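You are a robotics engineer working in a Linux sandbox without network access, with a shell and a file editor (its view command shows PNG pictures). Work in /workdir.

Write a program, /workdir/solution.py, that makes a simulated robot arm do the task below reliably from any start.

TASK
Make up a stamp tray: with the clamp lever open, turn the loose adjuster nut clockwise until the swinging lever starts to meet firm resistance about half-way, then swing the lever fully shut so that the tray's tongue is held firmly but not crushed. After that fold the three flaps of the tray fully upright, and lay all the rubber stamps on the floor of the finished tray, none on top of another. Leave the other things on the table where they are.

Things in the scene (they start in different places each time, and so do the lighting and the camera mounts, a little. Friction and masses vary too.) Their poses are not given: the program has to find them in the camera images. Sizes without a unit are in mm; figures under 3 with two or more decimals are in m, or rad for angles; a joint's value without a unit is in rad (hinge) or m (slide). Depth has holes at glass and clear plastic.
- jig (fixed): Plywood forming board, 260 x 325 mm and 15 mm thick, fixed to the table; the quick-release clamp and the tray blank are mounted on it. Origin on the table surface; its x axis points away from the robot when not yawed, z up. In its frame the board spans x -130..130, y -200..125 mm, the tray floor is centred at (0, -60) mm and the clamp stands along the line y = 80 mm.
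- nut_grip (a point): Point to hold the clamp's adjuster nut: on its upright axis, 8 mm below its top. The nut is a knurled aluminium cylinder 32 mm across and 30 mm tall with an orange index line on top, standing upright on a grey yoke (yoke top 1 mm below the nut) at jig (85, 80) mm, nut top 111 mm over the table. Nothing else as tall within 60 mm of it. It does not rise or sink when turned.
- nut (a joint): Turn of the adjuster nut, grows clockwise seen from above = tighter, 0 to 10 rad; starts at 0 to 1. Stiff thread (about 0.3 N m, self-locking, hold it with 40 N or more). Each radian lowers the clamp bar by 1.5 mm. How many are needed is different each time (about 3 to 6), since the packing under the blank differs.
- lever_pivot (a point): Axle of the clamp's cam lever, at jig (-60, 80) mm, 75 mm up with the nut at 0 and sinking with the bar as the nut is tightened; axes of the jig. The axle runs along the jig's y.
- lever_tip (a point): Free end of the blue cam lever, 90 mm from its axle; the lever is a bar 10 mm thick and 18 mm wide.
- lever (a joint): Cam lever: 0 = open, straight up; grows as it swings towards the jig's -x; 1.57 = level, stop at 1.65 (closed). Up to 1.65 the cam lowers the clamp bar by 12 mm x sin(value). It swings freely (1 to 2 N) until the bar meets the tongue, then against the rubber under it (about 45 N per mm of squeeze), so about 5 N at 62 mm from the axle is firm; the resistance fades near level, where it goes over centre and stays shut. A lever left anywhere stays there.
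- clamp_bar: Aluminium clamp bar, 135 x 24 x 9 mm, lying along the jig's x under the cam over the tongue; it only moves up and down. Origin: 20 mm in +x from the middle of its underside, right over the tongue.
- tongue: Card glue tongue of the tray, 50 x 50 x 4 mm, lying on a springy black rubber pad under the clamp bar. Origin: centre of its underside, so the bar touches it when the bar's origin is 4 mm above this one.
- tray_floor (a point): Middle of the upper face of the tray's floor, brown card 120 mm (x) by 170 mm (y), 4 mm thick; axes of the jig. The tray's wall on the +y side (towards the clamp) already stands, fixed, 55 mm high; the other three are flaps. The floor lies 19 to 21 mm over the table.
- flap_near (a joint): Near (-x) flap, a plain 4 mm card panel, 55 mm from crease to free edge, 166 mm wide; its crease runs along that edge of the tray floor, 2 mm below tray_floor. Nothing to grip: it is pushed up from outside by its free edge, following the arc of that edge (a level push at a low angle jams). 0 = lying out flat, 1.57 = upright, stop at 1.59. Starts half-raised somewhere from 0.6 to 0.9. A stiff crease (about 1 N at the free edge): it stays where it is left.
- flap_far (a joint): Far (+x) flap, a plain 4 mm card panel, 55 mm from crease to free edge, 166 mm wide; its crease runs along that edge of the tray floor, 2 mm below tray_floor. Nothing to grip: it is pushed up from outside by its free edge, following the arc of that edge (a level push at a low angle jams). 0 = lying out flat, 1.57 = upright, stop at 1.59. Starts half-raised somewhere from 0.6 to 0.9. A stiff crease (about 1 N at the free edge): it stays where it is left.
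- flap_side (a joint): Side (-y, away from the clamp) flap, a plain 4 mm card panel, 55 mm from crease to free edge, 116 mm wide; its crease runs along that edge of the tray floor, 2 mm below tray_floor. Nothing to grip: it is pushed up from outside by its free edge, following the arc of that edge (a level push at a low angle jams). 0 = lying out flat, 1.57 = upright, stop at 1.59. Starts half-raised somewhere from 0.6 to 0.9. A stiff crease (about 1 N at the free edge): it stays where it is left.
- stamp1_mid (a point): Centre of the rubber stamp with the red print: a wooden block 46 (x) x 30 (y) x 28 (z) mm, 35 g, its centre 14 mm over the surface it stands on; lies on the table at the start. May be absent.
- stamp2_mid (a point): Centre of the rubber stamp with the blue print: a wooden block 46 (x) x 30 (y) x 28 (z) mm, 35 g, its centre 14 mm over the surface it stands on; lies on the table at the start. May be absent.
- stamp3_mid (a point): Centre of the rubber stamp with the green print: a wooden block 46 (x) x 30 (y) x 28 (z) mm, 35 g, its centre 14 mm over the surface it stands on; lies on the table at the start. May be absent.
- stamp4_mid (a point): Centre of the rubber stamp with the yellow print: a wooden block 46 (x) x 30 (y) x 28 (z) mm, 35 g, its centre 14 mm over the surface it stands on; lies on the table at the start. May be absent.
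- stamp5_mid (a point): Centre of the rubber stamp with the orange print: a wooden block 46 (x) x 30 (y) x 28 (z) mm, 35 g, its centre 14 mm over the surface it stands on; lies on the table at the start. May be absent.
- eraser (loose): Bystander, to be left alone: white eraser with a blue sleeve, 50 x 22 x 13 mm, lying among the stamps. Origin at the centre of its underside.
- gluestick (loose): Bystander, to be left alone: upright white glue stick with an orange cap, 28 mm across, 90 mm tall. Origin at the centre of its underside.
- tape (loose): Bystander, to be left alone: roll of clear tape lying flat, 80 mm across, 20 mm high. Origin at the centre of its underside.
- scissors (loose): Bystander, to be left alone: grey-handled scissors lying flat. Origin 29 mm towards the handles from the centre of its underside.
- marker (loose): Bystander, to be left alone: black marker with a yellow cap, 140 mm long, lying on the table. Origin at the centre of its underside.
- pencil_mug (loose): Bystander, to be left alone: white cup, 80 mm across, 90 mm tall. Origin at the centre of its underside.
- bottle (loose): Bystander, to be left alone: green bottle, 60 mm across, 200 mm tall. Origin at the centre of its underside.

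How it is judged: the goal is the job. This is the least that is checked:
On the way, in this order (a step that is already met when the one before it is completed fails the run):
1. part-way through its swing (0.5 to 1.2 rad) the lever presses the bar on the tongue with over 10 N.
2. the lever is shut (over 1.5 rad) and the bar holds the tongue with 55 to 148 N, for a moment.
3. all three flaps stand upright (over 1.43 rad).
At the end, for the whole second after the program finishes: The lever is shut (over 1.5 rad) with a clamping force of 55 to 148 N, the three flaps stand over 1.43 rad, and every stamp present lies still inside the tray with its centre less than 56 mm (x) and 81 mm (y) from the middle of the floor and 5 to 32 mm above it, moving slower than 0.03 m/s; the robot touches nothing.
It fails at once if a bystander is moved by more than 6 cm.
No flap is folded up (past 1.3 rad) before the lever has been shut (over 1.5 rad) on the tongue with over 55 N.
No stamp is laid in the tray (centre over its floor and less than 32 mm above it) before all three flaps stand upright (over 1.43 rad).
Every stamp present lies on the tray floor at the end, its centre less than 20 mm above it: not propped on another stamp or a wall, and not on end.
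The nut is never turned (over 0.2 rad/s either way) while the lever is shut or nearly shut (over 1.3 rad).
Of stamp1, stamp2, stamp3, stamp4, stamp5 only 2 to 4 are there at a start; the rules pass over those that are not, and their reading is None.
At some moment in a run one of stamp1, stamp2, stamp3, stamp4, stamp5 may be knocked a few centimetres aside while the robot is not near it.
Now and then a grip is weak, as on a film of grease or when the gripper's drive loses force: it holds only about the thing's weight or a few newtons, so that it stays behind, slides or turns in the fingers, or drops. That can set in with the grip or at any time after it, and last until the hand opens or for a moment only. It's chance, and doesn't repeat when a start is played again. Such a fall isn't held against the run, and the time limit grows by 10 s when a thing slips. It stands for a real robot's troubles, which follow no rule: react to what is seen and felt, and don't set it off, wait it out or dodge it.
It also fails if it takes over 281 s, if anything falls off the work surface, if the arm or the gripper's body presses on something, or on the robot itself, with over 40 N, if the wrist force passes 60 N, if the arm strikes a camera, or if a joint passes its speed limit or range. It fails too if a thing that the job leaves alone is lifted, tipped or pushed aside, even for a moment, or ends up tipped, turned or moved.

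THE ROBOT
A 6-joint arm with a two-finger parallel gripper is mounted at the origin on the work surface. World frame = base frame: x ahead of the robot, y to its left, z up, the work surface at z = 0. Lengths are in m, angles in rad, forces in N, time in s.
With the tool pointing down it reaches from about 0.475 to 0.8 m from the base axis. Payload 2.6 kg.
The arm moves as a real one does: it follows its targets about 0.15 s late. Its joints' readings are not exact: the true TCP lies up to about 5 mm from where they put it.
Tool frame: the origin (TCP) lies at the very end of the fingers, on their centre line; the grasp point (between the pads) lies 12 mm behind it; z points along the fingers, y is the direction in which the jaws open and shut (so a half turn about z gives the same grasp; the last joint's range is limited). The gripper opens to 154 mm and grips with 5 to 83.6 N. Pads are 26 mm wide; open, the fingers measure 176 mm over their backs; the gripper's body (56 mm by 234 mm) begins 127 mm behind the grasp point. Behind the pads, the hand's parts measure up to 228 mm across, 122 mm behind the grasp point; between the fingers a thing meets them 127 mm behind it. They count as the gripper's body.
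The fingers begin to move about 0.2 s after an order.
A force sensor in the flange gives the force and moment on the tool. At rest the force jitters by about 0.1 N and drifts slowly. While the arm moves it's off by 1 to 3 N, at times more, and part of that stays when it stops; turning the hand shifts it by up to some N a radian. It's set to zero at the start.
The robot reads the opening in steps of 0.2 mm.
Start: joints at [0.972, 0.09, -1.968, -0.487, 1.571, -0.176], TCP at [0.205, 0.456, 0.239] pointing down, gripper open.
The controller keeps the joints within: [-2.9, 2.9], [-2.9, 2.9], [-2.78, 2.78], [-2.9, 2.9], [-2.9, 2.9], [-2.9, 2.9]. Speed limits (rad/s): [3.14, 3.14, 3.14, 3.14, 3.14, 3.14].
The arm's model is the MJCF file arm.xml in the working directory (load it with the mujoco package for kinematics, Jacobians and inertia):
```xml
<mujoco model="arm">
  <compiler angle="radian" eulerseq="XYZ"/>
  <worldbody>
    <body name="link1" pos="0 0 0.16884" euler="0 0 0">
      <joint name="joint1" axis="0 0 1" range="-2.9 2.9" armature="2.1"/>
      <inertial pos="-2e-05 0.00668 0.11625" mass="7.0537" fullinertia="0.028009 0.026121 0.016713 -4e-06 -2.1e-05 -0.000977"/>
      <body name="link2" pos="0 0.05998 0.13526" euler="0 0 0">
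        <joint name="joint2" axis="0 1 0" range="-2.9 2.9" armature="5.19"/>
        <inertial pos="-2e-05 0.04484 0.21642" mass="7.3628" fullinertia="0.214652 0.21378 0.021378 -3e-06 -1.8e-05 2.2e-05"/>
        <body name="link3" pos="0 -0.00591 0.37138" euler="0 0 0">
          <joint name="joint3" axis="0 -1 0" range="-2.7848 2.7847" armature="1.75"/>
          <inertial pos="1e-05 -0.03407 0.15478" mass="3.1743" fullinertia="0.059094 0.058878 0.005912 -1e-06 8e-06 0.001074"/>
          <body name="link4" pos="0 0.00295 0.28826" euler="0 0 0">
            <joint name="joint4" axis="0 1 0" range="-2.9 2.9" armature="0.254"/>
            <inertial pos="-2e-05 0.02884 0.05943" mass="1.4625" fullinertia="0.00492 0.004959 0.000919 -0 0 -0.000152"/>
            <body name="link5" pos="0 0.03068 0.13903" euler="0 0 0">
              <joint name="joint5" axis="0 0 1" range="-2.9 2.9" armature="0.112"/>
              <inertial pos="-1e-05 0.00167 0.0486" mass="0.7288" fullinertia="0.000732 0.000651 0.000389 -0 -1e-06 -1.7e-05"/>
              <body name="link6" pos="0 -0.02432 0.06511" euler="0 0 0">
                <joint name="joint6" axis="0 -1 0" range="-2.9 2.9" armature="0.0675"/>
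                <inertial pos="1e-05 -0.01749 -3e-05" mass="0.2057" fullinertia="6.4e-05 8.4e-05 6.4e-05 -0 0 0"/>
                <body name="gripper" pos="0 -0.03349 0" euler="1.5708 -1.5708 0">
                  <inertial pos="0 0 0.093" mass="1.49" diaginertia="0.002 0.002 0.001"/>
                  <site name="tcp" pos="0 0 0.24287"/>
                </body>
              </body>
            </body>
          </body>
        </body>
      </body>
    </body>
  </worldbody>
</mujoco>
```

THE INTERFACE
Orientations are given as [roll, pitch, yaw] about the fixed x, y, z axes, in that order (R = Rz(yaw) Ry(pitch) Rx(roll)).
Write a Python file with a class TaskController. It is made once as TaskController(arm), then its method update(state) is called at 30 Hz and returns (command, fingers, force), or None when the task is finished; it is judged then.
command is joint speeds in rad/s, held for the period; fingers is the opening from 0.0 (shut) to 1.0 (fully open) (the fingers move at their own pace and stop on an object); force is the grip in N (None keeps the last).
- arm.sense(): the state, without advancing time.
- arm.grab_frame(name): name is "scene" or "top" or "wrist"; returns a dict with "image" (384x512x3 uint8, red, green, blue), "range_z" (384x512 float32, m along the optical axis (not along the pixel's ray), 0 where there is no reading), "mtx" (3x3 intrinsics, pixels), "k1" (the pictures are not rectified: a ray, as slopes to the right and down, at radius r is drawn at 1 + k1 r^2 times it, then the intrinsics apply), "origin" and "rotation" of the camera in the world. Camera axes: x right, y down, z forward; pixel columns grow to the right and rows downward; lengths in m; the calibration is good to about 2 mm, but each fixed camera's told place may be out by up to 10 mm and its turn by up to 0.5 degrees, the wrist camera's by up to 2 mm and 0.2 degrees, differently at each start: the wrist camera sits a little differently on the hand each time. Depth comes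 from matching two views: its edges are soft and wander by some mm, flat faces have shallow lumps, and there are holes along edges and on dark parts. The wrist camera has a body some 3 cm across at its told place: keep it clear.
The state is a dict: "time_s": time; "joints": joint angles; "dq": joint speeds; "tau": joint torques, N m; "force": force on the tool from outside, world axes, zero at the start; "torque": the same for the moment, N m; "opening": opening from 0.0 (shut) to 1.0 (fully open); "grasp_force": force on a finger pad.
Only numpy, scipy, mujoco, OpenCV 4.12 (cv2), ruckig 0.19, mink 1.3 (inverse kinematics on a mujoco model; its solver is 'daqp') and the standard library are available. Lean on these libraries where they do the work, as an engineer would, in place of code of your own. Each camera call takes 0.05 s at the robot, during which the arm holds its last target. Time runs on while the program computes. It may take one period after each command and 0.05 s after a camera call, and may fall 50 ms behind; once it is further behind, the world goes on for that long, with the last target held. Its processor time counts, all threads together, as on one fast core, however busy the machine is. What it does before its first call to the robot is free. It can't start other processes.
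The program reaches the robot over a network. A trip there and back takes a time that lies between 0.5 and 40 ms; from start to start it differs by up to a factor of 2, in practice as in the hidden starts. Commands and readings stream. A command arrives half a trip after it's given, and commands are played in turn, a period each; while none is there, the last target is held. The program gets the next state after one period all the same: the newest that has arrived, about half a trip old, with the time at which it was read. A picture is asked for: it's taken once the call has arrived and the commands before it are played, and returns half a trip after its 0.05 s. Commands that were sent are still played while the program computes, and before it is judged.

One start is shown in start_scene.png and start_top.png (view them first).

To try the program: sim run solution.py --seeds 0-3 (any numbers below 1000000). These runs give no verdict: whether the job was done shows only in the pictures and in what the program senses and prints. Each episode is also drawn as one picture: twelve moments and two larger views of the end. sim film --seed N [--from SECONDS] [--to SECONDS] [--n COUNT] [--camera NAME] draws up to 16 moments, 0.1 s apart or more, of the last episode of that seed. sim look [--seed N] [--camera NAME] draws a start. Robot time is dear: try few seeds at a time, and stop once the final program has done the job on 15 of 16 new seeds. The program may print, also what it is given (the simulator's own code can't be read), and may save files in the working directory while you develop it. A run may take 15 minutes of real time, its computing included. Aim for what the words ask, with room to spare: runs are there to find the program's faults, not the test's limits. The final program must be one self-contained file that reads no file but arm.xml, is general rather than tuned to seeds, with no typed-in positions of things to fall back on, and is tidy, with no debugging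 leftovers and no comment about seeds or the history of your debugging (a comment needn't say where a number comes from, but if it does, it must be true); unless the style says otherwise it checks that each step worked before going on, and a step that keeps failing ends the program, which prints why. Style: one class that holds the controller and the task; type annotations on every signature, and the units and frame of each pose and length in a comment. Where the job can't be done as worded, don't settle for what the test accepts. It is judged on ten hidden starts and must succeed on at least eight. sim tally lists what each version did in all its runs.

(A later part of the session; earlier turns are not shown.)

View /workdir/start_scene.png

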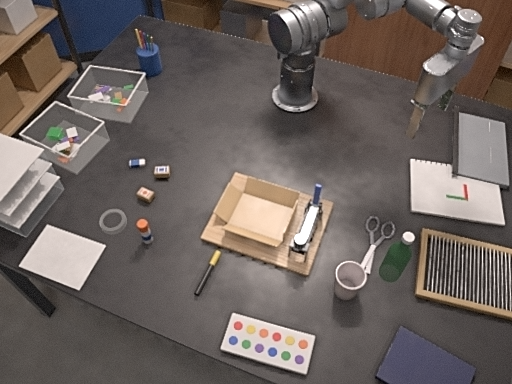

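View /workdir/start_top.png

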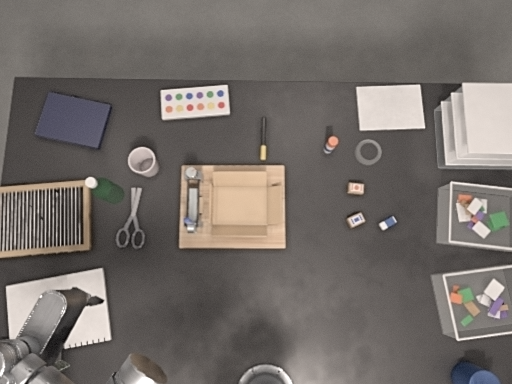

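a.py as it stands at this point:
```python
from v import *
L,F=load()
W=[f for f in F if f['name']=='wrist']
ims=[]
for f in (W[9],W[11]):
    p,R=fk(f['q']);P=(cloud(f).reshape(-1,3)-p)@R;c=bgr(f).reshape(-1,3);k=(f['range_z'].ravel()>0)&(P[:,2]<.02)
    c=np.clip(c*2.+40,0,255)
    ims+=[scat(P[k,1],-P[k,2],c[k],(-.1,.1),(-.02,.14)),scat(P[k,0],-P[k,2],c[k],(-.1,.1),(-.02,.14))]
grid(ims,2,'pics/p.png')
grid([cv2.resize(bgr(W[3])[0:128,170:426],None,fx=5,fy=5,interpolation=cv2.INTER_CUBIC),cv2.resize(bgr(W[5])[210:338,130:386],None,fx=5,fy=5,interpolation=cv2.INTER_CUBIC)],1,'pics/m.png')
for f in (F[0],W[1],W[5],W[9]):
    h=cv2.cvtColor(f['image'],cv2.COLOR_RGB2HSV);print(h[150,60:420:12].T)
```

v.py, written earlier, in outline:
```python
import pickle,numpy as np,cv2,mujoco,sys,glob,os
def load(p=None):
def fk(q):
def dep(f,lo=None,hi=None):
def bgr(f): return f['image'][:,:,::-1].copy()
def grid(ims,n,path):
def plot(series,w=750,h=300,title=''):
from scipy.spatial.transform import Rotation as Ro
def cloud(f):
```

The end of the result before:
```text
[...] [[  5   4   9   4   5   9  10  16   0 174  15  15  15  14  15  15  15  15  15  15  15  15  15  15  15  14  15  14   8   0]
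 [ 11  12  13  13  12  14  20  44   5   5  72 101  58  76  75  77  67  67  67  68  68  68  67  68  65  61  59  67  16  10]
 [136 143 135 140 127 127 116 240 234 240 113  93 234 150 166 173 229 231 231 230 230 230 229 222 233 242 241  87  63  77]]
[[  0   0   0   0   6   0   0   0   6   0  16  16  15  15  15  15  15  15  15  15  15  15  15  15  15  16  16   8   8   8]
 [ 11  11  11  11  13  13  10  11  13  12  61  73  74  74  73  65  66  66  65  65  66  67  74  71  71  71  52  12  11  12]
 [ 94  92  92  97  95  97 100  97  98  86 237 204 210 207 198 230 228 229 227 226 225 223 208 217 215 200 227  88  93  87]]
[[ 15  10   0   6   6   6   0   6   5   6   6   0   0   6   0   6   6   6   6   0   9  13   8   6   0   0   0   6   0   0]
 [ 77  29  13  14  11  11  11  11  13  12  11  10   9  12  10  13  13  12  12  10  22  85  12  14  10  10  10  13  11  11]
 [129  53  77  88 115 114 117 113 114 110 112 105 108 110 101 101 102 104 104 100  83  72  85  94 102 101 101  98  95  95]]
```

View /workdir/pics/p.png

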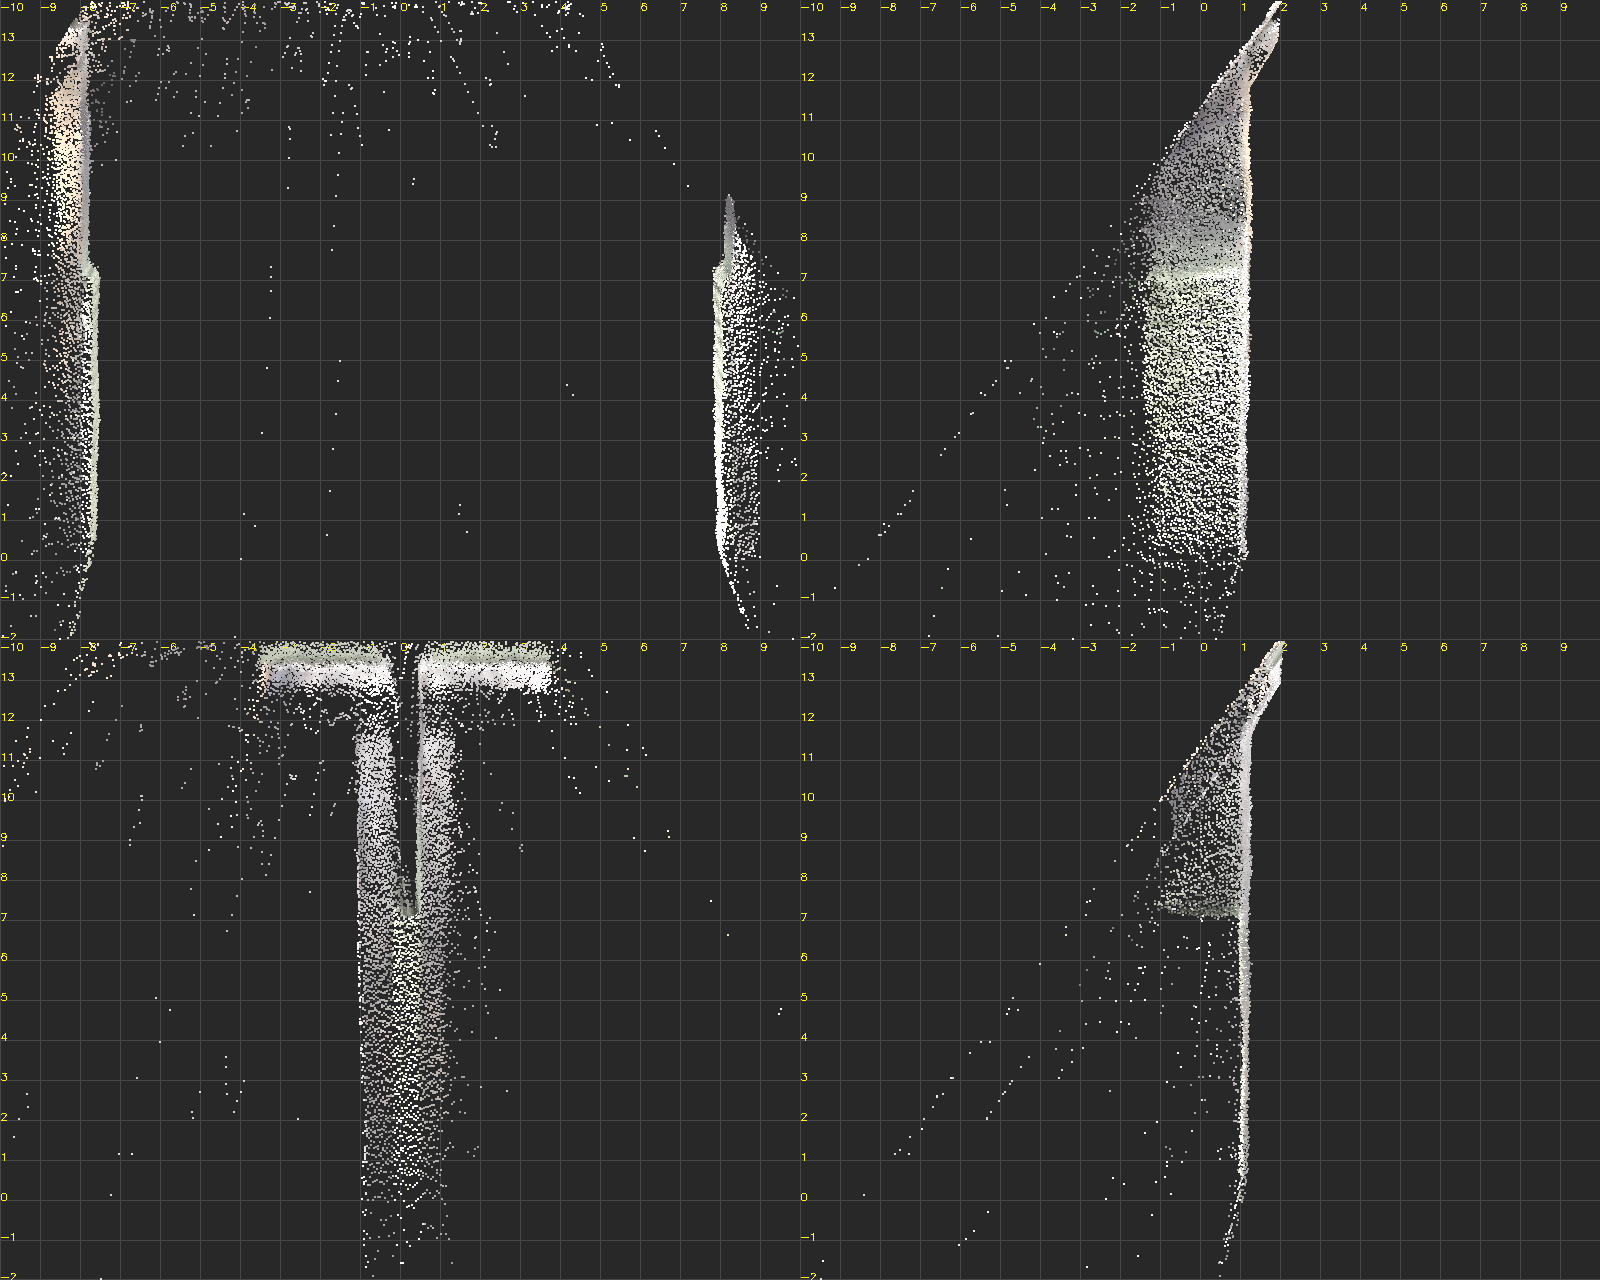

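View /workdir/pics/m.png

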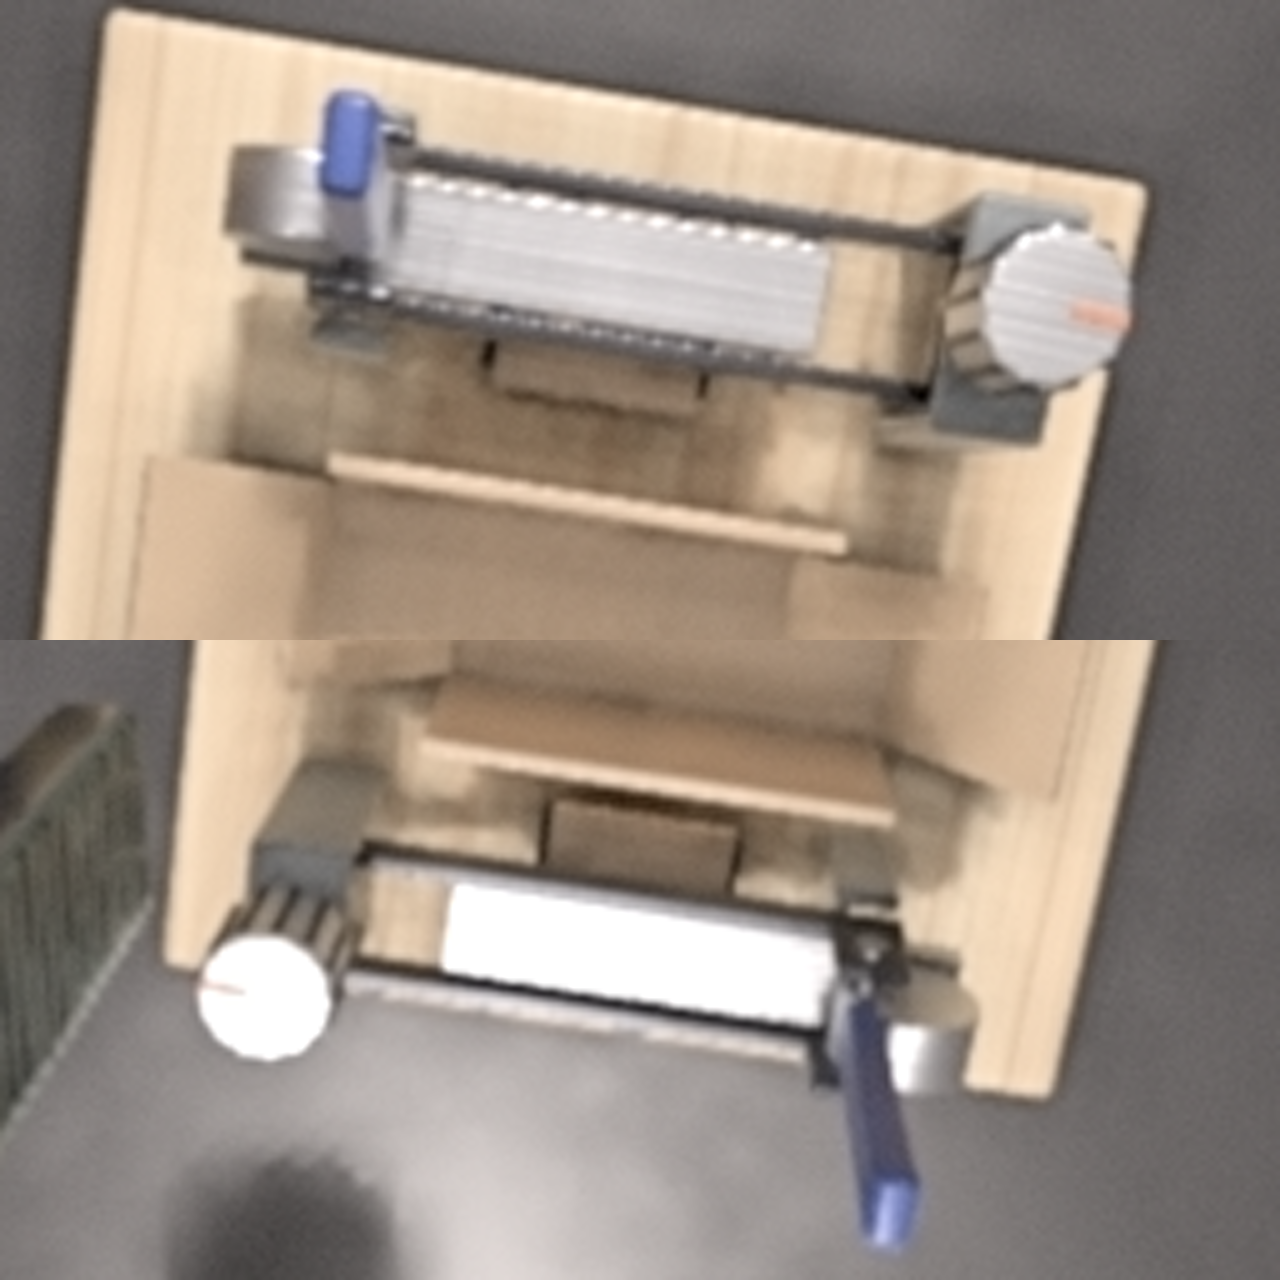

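```bash
cd /workdir; cat > core.py <<'E'
"""Clamp a card blank, fold it into a tray and fill the tray with the rubber stamps.

Units are m, rad, N and s throughout. Frames:
  world  the robot's base frame, as its joint readings give it;
  jig    origin on the table under the forming board, x away from the robot, z up;
  tool   origin at the fingertips (TCP), z along the fingers, y along the jaws' travel.
A pose is [x, y, z, yaw, tilt] of the TCP in the world: the tool points down, is tilted about
its own y axis and then turned about the vertical. A placement is [x, y, z, yaw] in the world.
"""
from collections import deque
from typing import Any, Callable, Generator, Optional, Sequence

import cv2
import mink
import mujoco
import numpy as np
from ruckig import InputParameter, Ruckig, Trajectory
from scipy.optimize import least_squares
from scipy.spatial.transform import Rotation

Array = np.ndarray
Steps = Generator[Array, None, Any]  # yields joint speeds (rad/s), one per period

DT = 1 / 30                # s, control period
JOINT_SPEED = 2.4          # rad/s, most that is asked of a joint
JAW_SPAN = 0.154           # m, full opening
FINGER_THICK = 0.011       # m, along tool y
FINGER_WIDE = 0.026        # m, along tool x

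# Jig frame, m.
BOARD_SIZE = np.array([0.260, 0.325])
BOARD_MID = np.array([0.0, -0.0375])
BOARD_TOP = 0.015
NUT_TOP = np.array([0.085, 0.080, 0.111])
PIVOT = np.array([-0.060, 0.080, 0.075])  # with the nut at 0
TRAY_MID = np.array([0.0, -0.060])
TRAY_HALF = np.array([0.060, 0.085])
CLEAR_Z = 0.195            # fingertips pass over the open lever

NUT_PITCH = 0.0015         # m of bar travel per rad of nut
CAM_THROW = 0.012          # m
RUBBER_RATE = 45e3         # N/m
LEVER_LENGTH = 0.090       # m
LEVER_HALF = 0.005         # m, half its thickness
PUSH_RADIUS = 0.060        # m from the axle, where the fingertip pushes


class TaskController:
    """Runs the task as a generator that yields one joint-speed command per period."""

    def __init__(self, arm: Any) -> None:
        self.model = mujoco.MjModel.from_xml_path("arm.xml")
        self.data = mujoco.MjData(self.model)
        self.ik = mink.Configuration(self.model)
        self.ik_task = mink.FrameTask("tcp", "site", position_cost=1.0, orientation_cost=1.0)
        self.ik_limits = [mink.ConfigurationLimit(self.model)]
        self.arm = arm
        self.state: dict = {}
        self.forces: deque = deque(maxlen=12)  # N, world, latest readings
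        self.target = np.zeros(6)              # rad, joint targets sent so far
        self.pose = np.zeros(5)                # pose that these targets stand for
        self.fingers = 1.0
        self.grip_force = 40.0                 # N
        self.camera_error = np.zeros(3)        # m, told minus true wrist camera place, tool frame
        self.jig = np.zeros(4)                 # placement of the jig
        self.nut = 0.0                         # rad, clockwise
        self.steps = self.run()

    def update(self, state: dict) -> Optional[tuple[Array, float, float]]:
        self.state = state
        self.forces.append(np.asarray(state["force"]))
        try:
            return next(self.steps), self.fingers, self.grip_force
        except StopIteration:
            return None
        except RuntimeError as failure:
            print(f"Stopped at {state['time_s']:.0f} s: {failure}")
            return None

    # ------------------------------------------------------------------ geometry

    @staticmethod
    def turn(yaw: float) -> Array:
        """Rotation about the vertical by yaw (rad)."""
        return Rotation.from_euler("z", yaw).as_matrix()

    @staticmethod
    def wrap(angle: float, period: float = 2 * np.pi) -> float:
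        """The angle (rad) nearest to zero that differs by whole periods."""
        return (angle + period / 2) % period - period / 2

    def from_jig(self, point: Sequence[float]) -> Array:
        """Jig frame to world (m); takes one point or an array of them."""
        return np.asarray(point) @ self.turn(self.jig[3]).T + self.jig[:3]

    def to_jig(self, point: Array) -> Array:
        """World to jig frame (m); takes one point or an array of them."""
        return (point - self.jig[:3]) @ self.turn(self.jig[3])

    def jig_pose(self, point: Sequence[float], yaw: float) -> Array:
        """Pose for a TCP point (m) and a yaw (rad) given in the jig frame."""
        return np.r_[self.from_jig(point), self.jig[3] + yaw, 0.0]

    def tool(self) -> tuple[Array, Array]:
        """TCP position (m) and tool rotation in the world, from the joint readings."""
        self.data.qpos[:] = self.state["joints"]
        mujoco.mj_kinematics(self.model, self.data)
        return self.data.site_xpos[0].copy(), self.data.site_xmat[0].reshape(3, 3).copy()

    # ------------------------------------------------------------------ motion

    def force(self, count: int = 3) -> Array:
        """Force on the tool (N, world), averaged over the last readings."""
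        return np.mean(list(self.forces)[-count:], axis=0)

    def gap(self) -> float:
        """Distance between the pads (m)."""
        return self.state["opening"] * JAW_SPAN

    def servo(self, pose: Array) -> Array:
        """Joint speeds that bring the targets to the pose within one period."""
        rotation = mink.SO3.from_rpy_radians(np.pi, pose[4], pose[3])
        self.ik_task.set_target(mink.SE3.from_rotation_and_translation(rotation, pose[:3]))
        self.ik.update(self.target)
        for _ in range(3):
            step = mink.solve_ik(self.ik, [self.ik_task], 1.0, "daqp", 1e-5, limits=self.ik_limits)
            self.ik.integrate_inplace(step, 1.0)
        speeds = (self.ik.q - self.target) / DT
        speeds /= max(1.0, np.abs(speeds).max() / JOINT_SPEED)
        self.target = self.target + speeds * DT
        self.pose = pose.copy()
        return speeds

    def hold(self, seconds: float) -> Steps:
        for _ in range(round(seconds / DT)):
            yield self.servo(self.pose)

    def follow(self, path: Callable[[float], Array], seconds: float,
               stop: Optional[Callable[[], bool]] = None) -> Steps:
        """Run through the poses path(0..1), cruising as if to take the given time.

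        Returns True if stop() ended the move early.
        """
        rate = 1 / max(seconds, DT)
        limits = InputParameter(1)
        limits.current_position, limits.target_position = [0.0], [1.0]
        limits.max_velocity, limits.max_acceleration = [rate], [3.5 * rate]
        limits.max_jerk = [25 * rate]
        profile = Trajectory(1)
        Ruckig(1).calculate(limits, profile)
        for time in np.arange(DT, profile.duration + DT, DT):
            yield self.servo(path(profile.at_time(min(time, profile.duration))[0][0]))
            if stop is not None and stop():
                return True
        return False

    def move(self, goal: Array, speed: float = 0.35,
             stop: Optional[Callable[[], bool]] = None) -> Steps:
        """Straight line to a pose at the given speed (m/s). Returns True if stopped early."""
        start, change = self.pose.copy(), goal - self.pose
        seconds = max(np.linalg.norm(change[:3]) / speed, np.abs(change[3:]).max() / 1.7)
        return (yield from self.follow(lambda s: start + s * change, seconds, stop))

    def at_height(self, pose: Array, height: float) -> Array:
        """The pose with its TCP at a height (m) over the table."""
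        return np.r_[pose[:2], self.jig[2] + height, pose[3:]]

    def travel(self, goal: Array, height: float) -> Steps:
        """Rise to a height (m over the table), then go to the pose above the goal."""
        if self.pose[2] < self.jig[2] + height - 0.002:
            yield from self.move(self.at_height(self.pose, height), 0.25)
        yield from self.move(self.at_height(goal, max(height, goal[2] - self.jig[2])))

    def feel(self, goal: Array, speed: float, limit: float) -> Steps:
        """Move until the force changes by limit (N). Returns True if it did."""
        yield from self.hold(0.4)
        bias = self.force(5)
        return (yield from self.move(
            goal, speed, lambda: np.linalg.norm(self.force(2) - bias) > limit))

    def set_jaws(self, gap: float, force: float = 40.0) -> None:
        """Order a distance between the pads (m) and a grip force (N)."""
        self.fingers, self.grip_force = float(np.clip(gap / JAW_SPAN, 0, 1)), force

    def await_jaws(self) -> Steps:
        """Wait until the fingers have come to rest."""
        yield from self.hold(0.3)
        for _ in range(20):
            before = self.gap()
            yield from self.hold(0.13)
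            if abs(self.gap() - before) < 0.0005:
                return

    # ------------------------------------------------------------------ vision

    def shoot(self, camera: str) -> dict:
        """A picture with its camera's place "eye" (m) and rotation "axes" in the world."""
        shot = dict(self.arm.grab_frame(camera))
        shot["axes"] = Rotation.from_euler("xyz", shot["rotation"]).as_matrix()
        shot["eye"] = np.array(shot["origin"], float)
        if camera == "wrist":
            shot["eye"] -= self.tool()[1] @ self.camera_error
        return shot

    def look(self, point: Array, yaw: float, height: float, ahead: float = 0.03) -> Steps:
        """Wrist picture of a world point (m) from a TCP height (m over the table).

        The point then lies `ahead` (m) along tool x from under the TCP, clear of the fingers.
        """
        place = point[:2] - ahead * np.array([np.cos(yaw), np.sin(yaw)])
        yield from self.move(np.r_[place, self.jig[2] + height, yaw, 0.0])
        yield from self.hold(0.5)
        return self.shoot("wrist")

    @staticmethod
    def cloud(shot: dict) -> Array:
        """World point (m) of every pixel; NaN where there is no depth."""
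        depth = np.where(shot["range_z"] > 0, shot["range_z"], np.nan)
        (fx, _, cx), (_, fy, cy), _ = shot["mtx"]
        x, y = np.meshgrid((np.arange(depth.shape[1]) - cx) / fx,
                           (np.arange(depth.shape[0]) - cy) / fy)
        radius2, scale = x * x + y * y, 1.0
        for _ in range(3):
            scale = 1 + shot["k1"] * radius2 / scale ** 2
        rays = np.dstack([x / scale * depth, y / scale * depth, depth])
        return rays @ shot["axes"].T + shot["eye"]

    @staticmethod
    def colours_at(shot: dict, points: Array) -> Array:
        """RGB of the picture at a grid of world points (m), shaped rows x columns x 3."""
        local = (points - shot["eye"]) @ shot["axes"]
        slopes = local[..., :2] / local[..., 2:]
        slopes *= 1 + shot["k1"] * (slopes ** 2).sum(-1, keepdims=True)
        matrix = np.asarray(shot["mtx"])
        pixels = (slopes @ matrix[:2, :2].T + matrix[:2, 2]).astype(np.float32)
        return cv2.remap(shot["image"].astype(np.float32), pixels, None, cv2.INTER_LINEAR)

    @staticmethod
    def warmth(rgb: Array) -> Array:
        """High on wood and card, near zero on the grey table, negative on blue."""
        red, blue = rgb[..., 0].astype(np.float32), rgb[..., 2].astype(np.float32)
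        return (red - blue) / (red + blue + 20)

    def spot_board(self, shot: dict) -> Array:
        """Rough placement of the jig: the wooden patch that is the size of the board."""
        points = self.cloud(shot)
        wood = ((self.warmth(shot["image"]) > 0.075) & (shot["image"][..., 0] > 90)).astype(np.uint8)
        wood = cv2.morphologyEx(wood, cv2.MORPH_OPEN, np.ones((2, 2), np.uint8))
        count, labels, stats, _ = cv2.connectedComponentsWithStats(wood)
        best, least = None, 0.08
        for label in np.flatnonzero(stats[1:, cv2.CC_STAT_AREA] > 1500) + 1:
            patch = points[(labels == label) & (np.abs(points[..., 2]) < 0.08)]
            if len(patch) < 1000:
                continue
            mid, size, angle = cv2.minAreaRect(patch[:, :2].astype(np.float32))
            misfit = np.abs(np.sort(size) - BOARD_SIZE).sum()
            if misfit < least:
                yaw = self.wrap(np.radians(angle) + (size[0] > size[1]) * np.pi / 2, np.pi)
                origin = mid - self.turn(yaw)[:2, :2] @ BOARD_MID
                best, least = np.r_[origin, 0.0, yaw], misfit
        if best is None:
            raise RuntimeError("the jig is not in sight")
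        return best

    def fit_board(self, shot: dict) -> Array:
        """Placement of the jig from the board's four edges in a wrist picture."""
        jig = self.spot_board(shot)
        local = (self.cloud(shot)[::2, ::2].reshape(-1, 3) - jig[:3]) @ self.turn(jig[3])
        outside = (np.abs(local[:, :2] - BOARD_MID) - BOARD_SIZE / 2).max(1)
        jig[2] = np.median(local[(outside > 0.015) & (outside < 0.06) & (local[:, 2] < 0.02), 2])
        along = np.linspace(-0.9, 0.9, 40)
        outward = np.array([[1, 0], [0, 1], [-1, 0], [0, -1]])
        normals = np.repeat(outward, len(along), axis=0)
        edges = BOARD_MID + BOARD_SIZE / 2 * (normals + np.tile(along, 4)[:, None] * normals[:, ::-1])
        across = np.arange(-0.012, 0.012, 0.0004)
        for _ in range(2):
            flat = edges[:, None] + across[:, None] * normals[:, None]
            grid = np.dstack([flat, np.full(flat.shape[:2], BOARD_TOP)])
            rgb = self.colours_at(shot, grid @ self.turn(jig[3]).T + jig[:3])
            profile = cv2.GaussianBlur(rgb[..., 0] - 0.6 * rgb[..., 2], (9, 1), 2)
            shift = across[np.argmin(np.gradient(profile, axis=1), axis=1)]
            swing = edges[:, 0] * normals[:, 1] - edges[:, 1] * normals[:, 0]
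            design = np.c_[normals, swing, np.ones(len(edges))]
            fit = least_squares(lambda v: design @ v - shift, np.zeros(4), loss="cauchy", f_scale=5e-4)
            jig += np.r_[self.turn(jig[3])[:2, :2] @ fit.x[:2], 0.0, fit.x[2]]
        if np.mean(np.abs(fit.fun) < 0.0015) < 0.55:
            raise RuntimeError("the board's edges do not fit its size")
        return jig

    def read_nut(self, shot: dict) -> Optional[float]:
        """Direction of the nut's index line (rad, clockwise from jig x), or None if unseen."""
        angles = np.linspace(-np.pi, np.pi, 180, endpoint=False)
        spokes = np.c_[np.cos(angles), -np.sin(angles), np.zeros_like(angles)]
        grid = NUT_TOP + np.linspace(0.006, 0.013, 8)[:, None, None] * spokes
        orange = self.warmth(self.colours_at(shot, self.from_jig(grid))).mean(0)
        orange -= np.median(orange)
        if orange.max() < 0.03:
            return None
        return float(np.angle(np.clip(orange - orange.max() / 2, 0, None) @ np.exp(1j * angles)))

    # ------------------------------------------------------------------ survey

    def survey(self) -> Steps:
        """Find the jig, and the wrist camera's mounting error with it."""
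        yield from (np.zeros(6) for _ in range(30))  # the arm settles after switching on
        self.target = np.array(self.state["joints"], float)
        position, rotation = self.tool()
        self.pose = np.r_[position, np.arctan2(rotation[1, 0], rotation[0, 0]), 0.0]
        self.jig = self.spot_board(self.shoot("top"))
        yield from self.move(self.at_height(self.pose, 0.30))
        # Seen from opposite sides, the camera's sideways error changes sign.
        middle, fits = self.from_jig([*BOARD_MID, 0.0]), []
        for side in (1, -1):
            shot = yield from self.look(middle, self.jig[3] + side * np.pi / 2, 0.30)
            fits.append(self.fit_board(shot))
        self.jig = np.mean(fits, axis=0)
        self.camera_error[:2] = (self.tool()[1].T @ (fits[1] - self.jig)[:3])[:2]
        print('fits',fits,self.camera_error) #D
        # Its error in height shows on touching the top of the nut.
        self.set_jaws(0.0)
        top = self.jig_pose(NUT_TOP, -np.pi / 2)
        yield from self.travel(top, CLEAR_Z)
        yield from self.move(self.at_height(top, NUT_TOP[2] + 0.008), 0.2)
        if not (yield from self.feel(self.at_height(top, NUT_TOP[2] - 0.008), 0.008, 2.5)):
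            raise RuntimeError("the nut is not where the board puts it")
        error = self.to_jig(self.tool()[0])[2] - NUT_TOP[2]
        self.jig[2] += error
        self.camera_error[2] = error
        print('touch',error) #D
        yield from self.move(self.at_height(top, NUT_TOP[2] + 0.02), 0.2)

    # ------------------------------------------------------------------ clamp

    def watch_nut(self) -> Steps:
        """Direction of the index line (rad) seen from just above the nut."""
        self.set_jaws(0.07)
        for height in (0.15, 0.18, 0.21):
            shot = yield from self.look(self.from_jig(NUT_TOP), self.pose[3], height, 0.015)
            angle = self.read_nut(shot)
            if angle is not None:
                return angle
        raise RuntimeError("the nut's index line cannot be seen")

    def twist(self, amount: float) -> Steps:
        """Grip the nut, turn the hand clockwise by amount (rad) and let go."""
        grip = self.jig_pose(NUT_TOP - [0, 0, 0.020], amount / 2)
        self.set_jaws(0.05)
        yield from self.move(self.at_height(grip, NUT_TOP[2] + 0.008))
        if (yield from self.feel(grip, 0.06, 10.0)):
            raise RuntimeError("the fingers are blocked beside the nut")
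        yield from self.hold(0.3)
        bias = self.force(5)
        self.set_jaws(0.0, 60.0)
        yield from self.await_jaws()
        print('nut gap',self.gap(),self.force()-bias) #D

        def path(share: float) -> Array:
            # The hand gives way to side forces, which keeps it on the nut's axis.
            push = self.force(2) - bias
            give = np.sign(push) * np.clip(np.abs(push) - 3.0, 0, 20) * 3e-4 * DT
            return np.r_[self.pose[:3] + give, grip[3] - share * amount, 0.0]

        yield from self.follow(path, abs(amount) / 1.2)
        yield from self.hold(0.3)
        print('nut drift',self.pose-grip) #D
        self.set_jaws(0.07)
        yield from self.await_jaws()
        yield from self.move(self.at_height(self.pose, NUT_TOP[2] + 0.02), 0.2)

    def axle(self) -> Array:
        """The lever's axle (m, jig frame)."""
        return PIVOT - [0, 0, NUT_PITCH * self.nut]

    def lever_point(self, angle: float, radius: float, side: float) -> Array:
        """Point (m, jig frame) at a radius (m) along the lever and `side` (m) off its middle,
        towards the face that is pushed to shut it."""
        sin, cos = np.sin(angle), np.cos(angle)
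        return self.axle() + [side * cos - radius * sin, 0.0, radius * cos + side * sin]
E
cat > devwrap.py <<'E'

import pickle, os
np.set_printoptions(precision=4,suppress=True,linewidth=150)
_T=TaskController
class TaskController(_T):
    def __init__(s,arm):
        s.L=[];s.F=[];s.tag='';super().__init__(arm)
    def shoot(s,c):
        f=super().shoot(c);s.F.append(dict(f,name=c,q=np.array(s.state['joints']),pose=s.pose.copy(),t=s.state['time_s'],jig=s.jig.copy(),nut=s.nut,stack=s.stack()));return f
    def stack(s):
        g=s.steps;n=[]
        import sys
        if g.gi_running:
            f=sys._getframe()
            while f: n.append(f.f_code.co_name);f=f.f_back
            return '/'.join(n[2:7][::-1])
        while g is not None and hasattr(g,'gi_code'): n.append(g.gi_code.co_name);g=g.gi_yieldfrom
        return '/'.join(n)
    def update(s,st):
        try: r=super().update(st)
        except Exception:
            import traceback;print(traceback.format_exc());r=None
        s.L.append(dict(st,cmd=s.pose.copy(),qc=s.target.copy(),tcp=s.tool()[0],tag=s.tag,stack=s.stack(),jig=s.jig.copy(),nut=s.nut))
        if r is None:
            n='data/r%d.pkl'%int(abs(s.F[0]['origin'][0])*1e6);print(n)
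            pickle.dump((s.L,s.F),open(n,'wb'))
        return r
E
cat > e2_body.py <<'E'

    def probe(self, end):
        G=0.07
        self.set_jaws(G,80)
        P=lambda a:self.jig_pose(self.lever_point(a,PUSH_RADIUS,LEVER_HALF)-[G/2,0,0],-np.pi/2)
        yield from self.travel(P(-.15),CLEAR_Z)
        yield from self.move(P(-.15),.15)
        yield from self.hold(.5)
        b=self.force(8)
        self.tag='push%d'%self.k
        st=[0]
        def path(s):
            st[0]=-.15+s*(end+.15);return P(st[0])
        yield from self.follow(path,(end+.15)/.25,lambda:np.linalg.norm(self.force()-b)>10)
        yield from self.hold(.5)
        self.tag=''
        a=st[0];print('end',a,self.force()-b)
        yield from self.move(self.pose+[.004,0,.006,0,0],.05)
        yield from self.hold(.5)
        self.shoot('wrist')
        if end>1.3: return
        self.tag='back%d'%self.k
        Q=lambda a:self.jig_pose(self.lever_point(a,LEVER_LENGTH,-LEVER_HALF)+[G/2,0,-.010],-np.pi/2)
        yield from self.move(Q(a)-[.005,0,0,0,0],.08)
        yield from self.follow(lambda s:Q(a+(0.03-a)*s)-(1-s)*np.array([.005,0,0,0,0]),a/.6,lambda:np.linalg.norm(self.force()-b)>15)
        yield from self.hold(.4)
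        self.tag='';self.k+=1
        yield from self.move(self.pose-[.005,0,0,0,0],.1)
        yield from self.move(self.at_height(self.pose,CLEAR_Z),.2)
        yield from self.hold(.4)
        self.shoot('wrist')
    def run(self):
        self.k=0
        yield from self.survey()
        self.nut=yield from self.watch_nut()
        print('nut',self.nut)
        for d in (3.5-self.nut,1.,1.):
            yield from self.travel(self.jig_pose(NUT_TOP,self.pose[3]-self.jig[3]),self.pose[2]-self.jig[2])
            self.tag='tw%d'%self.k
            yield from self.twist(d)
            self.tag=''
            a=yield from self.watch_nut()
            e=self.nut+d;self.nut=e+self.wrap(a-e);print('nut',self.nut,e)
            yield from self.probe(1.27)
        yield from self.probe(1.66)
        yield from self.move(self.at_height(self.pose,CLEAR_Z),.2)
E
cat core.py e2_body.py devwrap.py > e2.py
cat > a.py <<'E'
from v import *
exec(open('core.py').read()+open('e2_body.py').read())
import time
L,F=load('data/e1_370306.pkl')
c=TaskController(None)
def S(f): return dict(f,axes=Ro.from_euler('xyz',f['rotation']).as_matrix(),eye=np.array(f['origin']))
print(c.spot_board(S(F[0])))
W=[f for f in F if f['name']=='wrist']
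for i in (3,4,5,6):
    t=time.time();c.jig=c.fit_board(S(W[i]));print(c.jig,time.time()-t,c.read_nut(S(W[i])))
E
python a.py
```

```text
[ 0.5487  0.1057  0.     -0.1636]
[ 0.541   0.1043 -0.0071 -0.1531] 0.03140616416931152 -0.05425030082377126
[ 0.541   0.1043 -0.0071 -0.1531] 0.029400110244750977 -0.05184990046134012
[ 0.5368  0.1076 -0.007  -0.1532] 0.03055882453918457 -0.08817055942895637
[ 0.5368  0.1076 -0.007  -0.1533] 0.02824115753173828 -0.08131042682804836
```

```bash
cd /workdir; sim run e2.py --seeds 2; cat > lv.py <<'E'
from v import *
L,F=load(sys.argv[1] if len(sys.argv)>1 else None)
t=np.array([l['time_s'] for l in L]);A=lambda k:np.array([l[k] for l in L])
tag=A('tag');Fo=A('force');T=A('torque');tcp=A('tcp');ims=[]
for g in dict.fromkeys(tag):
    k=tag==g
    if g.startswith('tw'):
        ims.append(plot([(t[k],Fo[k,i]) for i in range(3)]+[(t[k],T[k,2]*20),(t[k],A('grasp_force')[k]/10)],title=g))
    if g.startswith('push'):
        i0=np.flatnonzero(k)[0];l=L[i0];R=Ro.from_euler('z',l['jig'][3]).as_matrix()
        p=(tcp[k]-l['jig'][:3])@R+[.035,0,0]-[-.06,.08,.075-.0015*l['nut']];f=(Fo[k]-Fo[i0-8:i0].mean(0))@R
        r=np.hypot(p[:,0],p[:,2]);a=np.arctan2(-p[:,0],p[:,2])+np.arcsin(.005/r)
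        tt=(T[k]-T[i0-8:i0].mean(0))@R
        ims.append(plot([(a,(f[:,0]*np.cos(a)+f[:,2]*np.sin(a))),(a,(-f[:,0]*np.sin(a)+f[:,2]*np.cos(a))),(a,A('grasp_force')[k]),(a,-tt[:,1]/.24)],title=g+' nut %.2f'%l['nut']))
    if g.startswith('back'):
        ims.append(plot([(t[k],Fo[k,i]) for i in range(3)],title=g))
grid(ims,2,'pics/p.png')
grid([bgr(f) for f in F if f['name']=='wrist'][2:],4,'pics/m.png')
E
python lv.py
```

View /workdir/pics/p.png

View /workdir/pics/m.png

```text
seed 2: stopped at 17.21 s: the force at the wrist passed 60 N (17.21 s)
  peaks (forces smoothed over 0.04 s; joint_speed as a share of its limit): {'wrist_N': 62.72, 'joint_speed': 0.56}
  printed:
    fits [array([ 0.5405,  0.1039, -0.0071, -0.1527]), array([ 0.5374,  0.1076, -0.007 , -0.1532])] [-0.0016  0.0018  0.    ]
    touch 0.005266993570614539
    nut 0.01911781413319887
seed 2 drawn, picture: /workdir/pics/film_2_2.png
1 run
Traceback (most recent call last):
  File "/workdir/lv.py", line 17, in <module>
    grid(ims,2,'pics/p.png')
    ~~~~^^^^^^^^^^^^^^^^^^^^
  File "/workdir/v.py", line 16, in grid
    cv2.imwrite(path,np.vstack([np.hstack(ims[i:i+n]) for i in range(0,len(ims),n)]))
                     ~~~~~~~~~^^^^^^^^^^^^^^^^^^^^^^^^^^^^^^^^^^^^^^^^^^^^^^^^^^^^^^
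ValueError: need at least one array to concatenate
```

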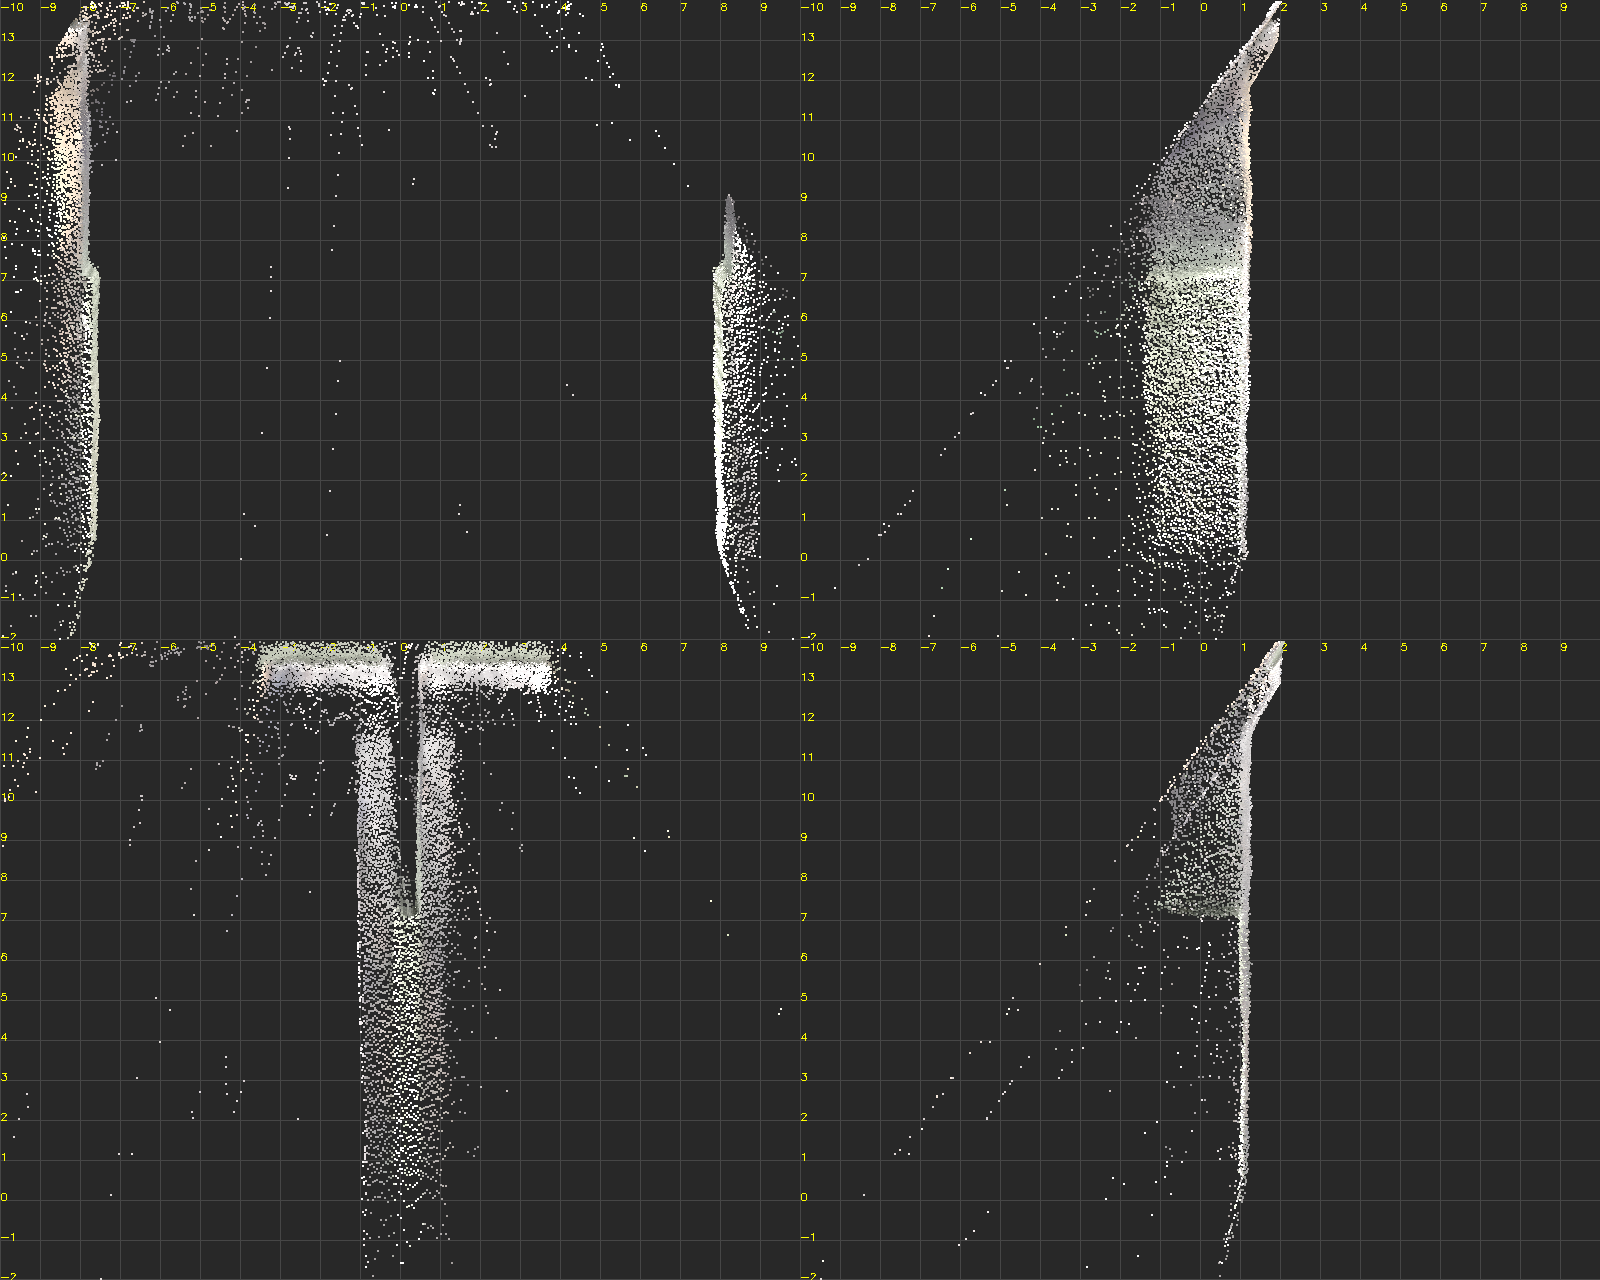

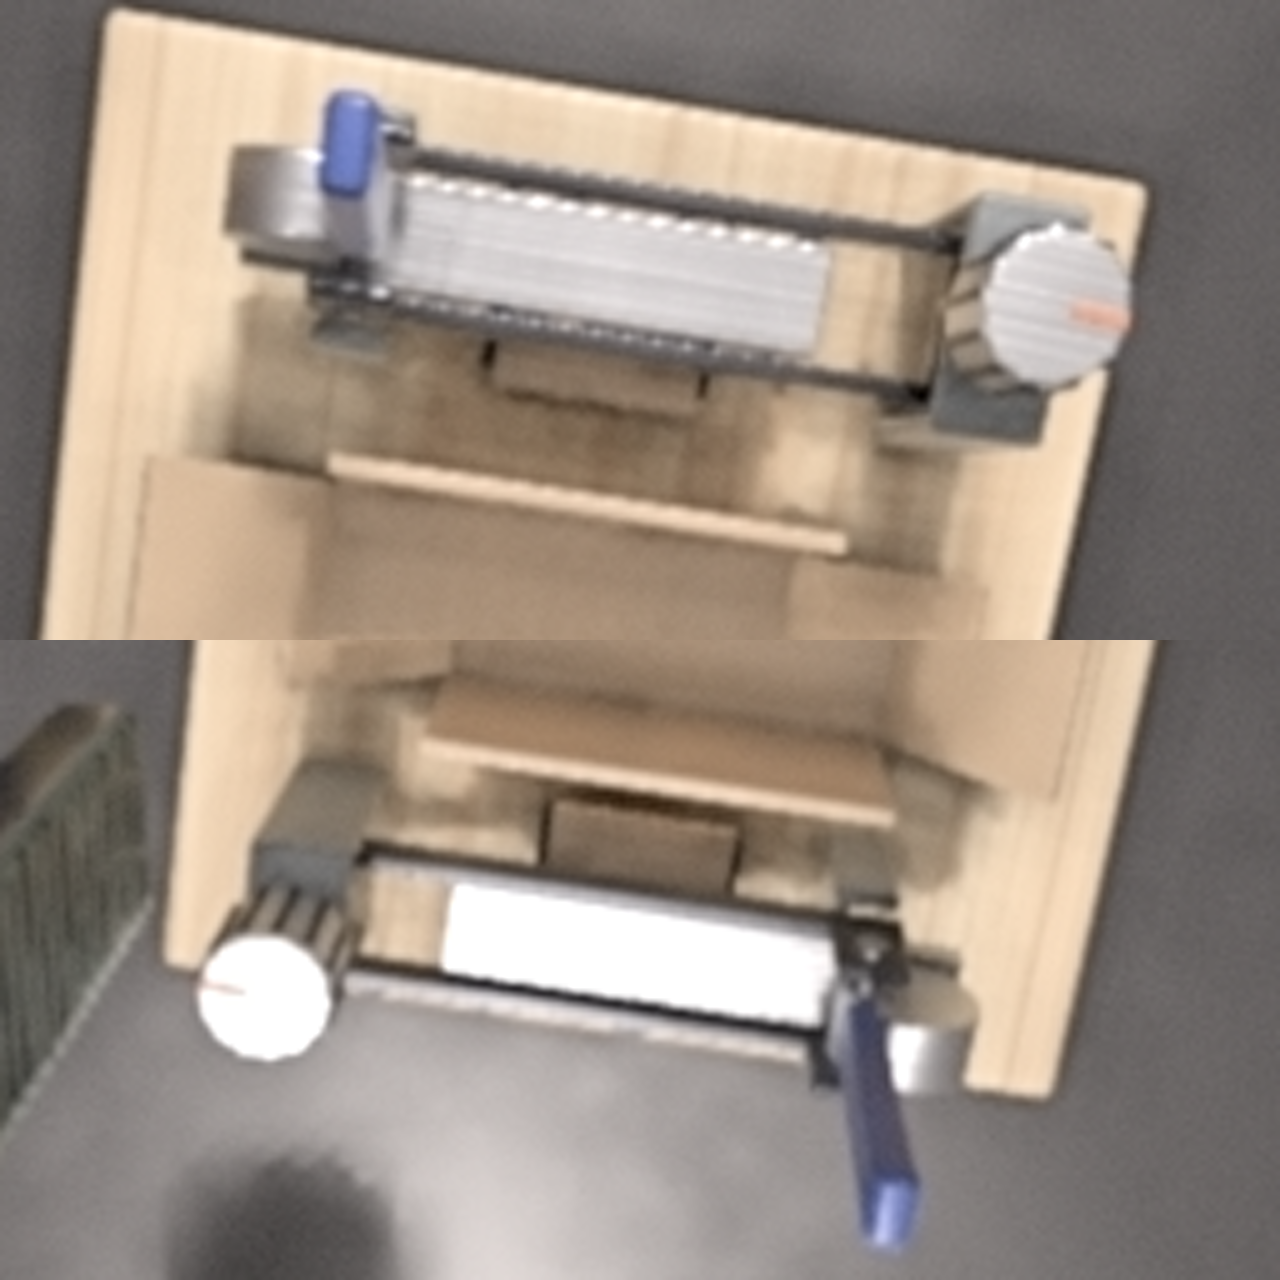

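```bash
cd /workdir; sim film --seed 2 --from 15.6 --to 17.3 --n 8 --camera wrist
```

```text
picture: /workdir/pics/part_0_2.png
```

View /workdir/pics/part_0_2.png

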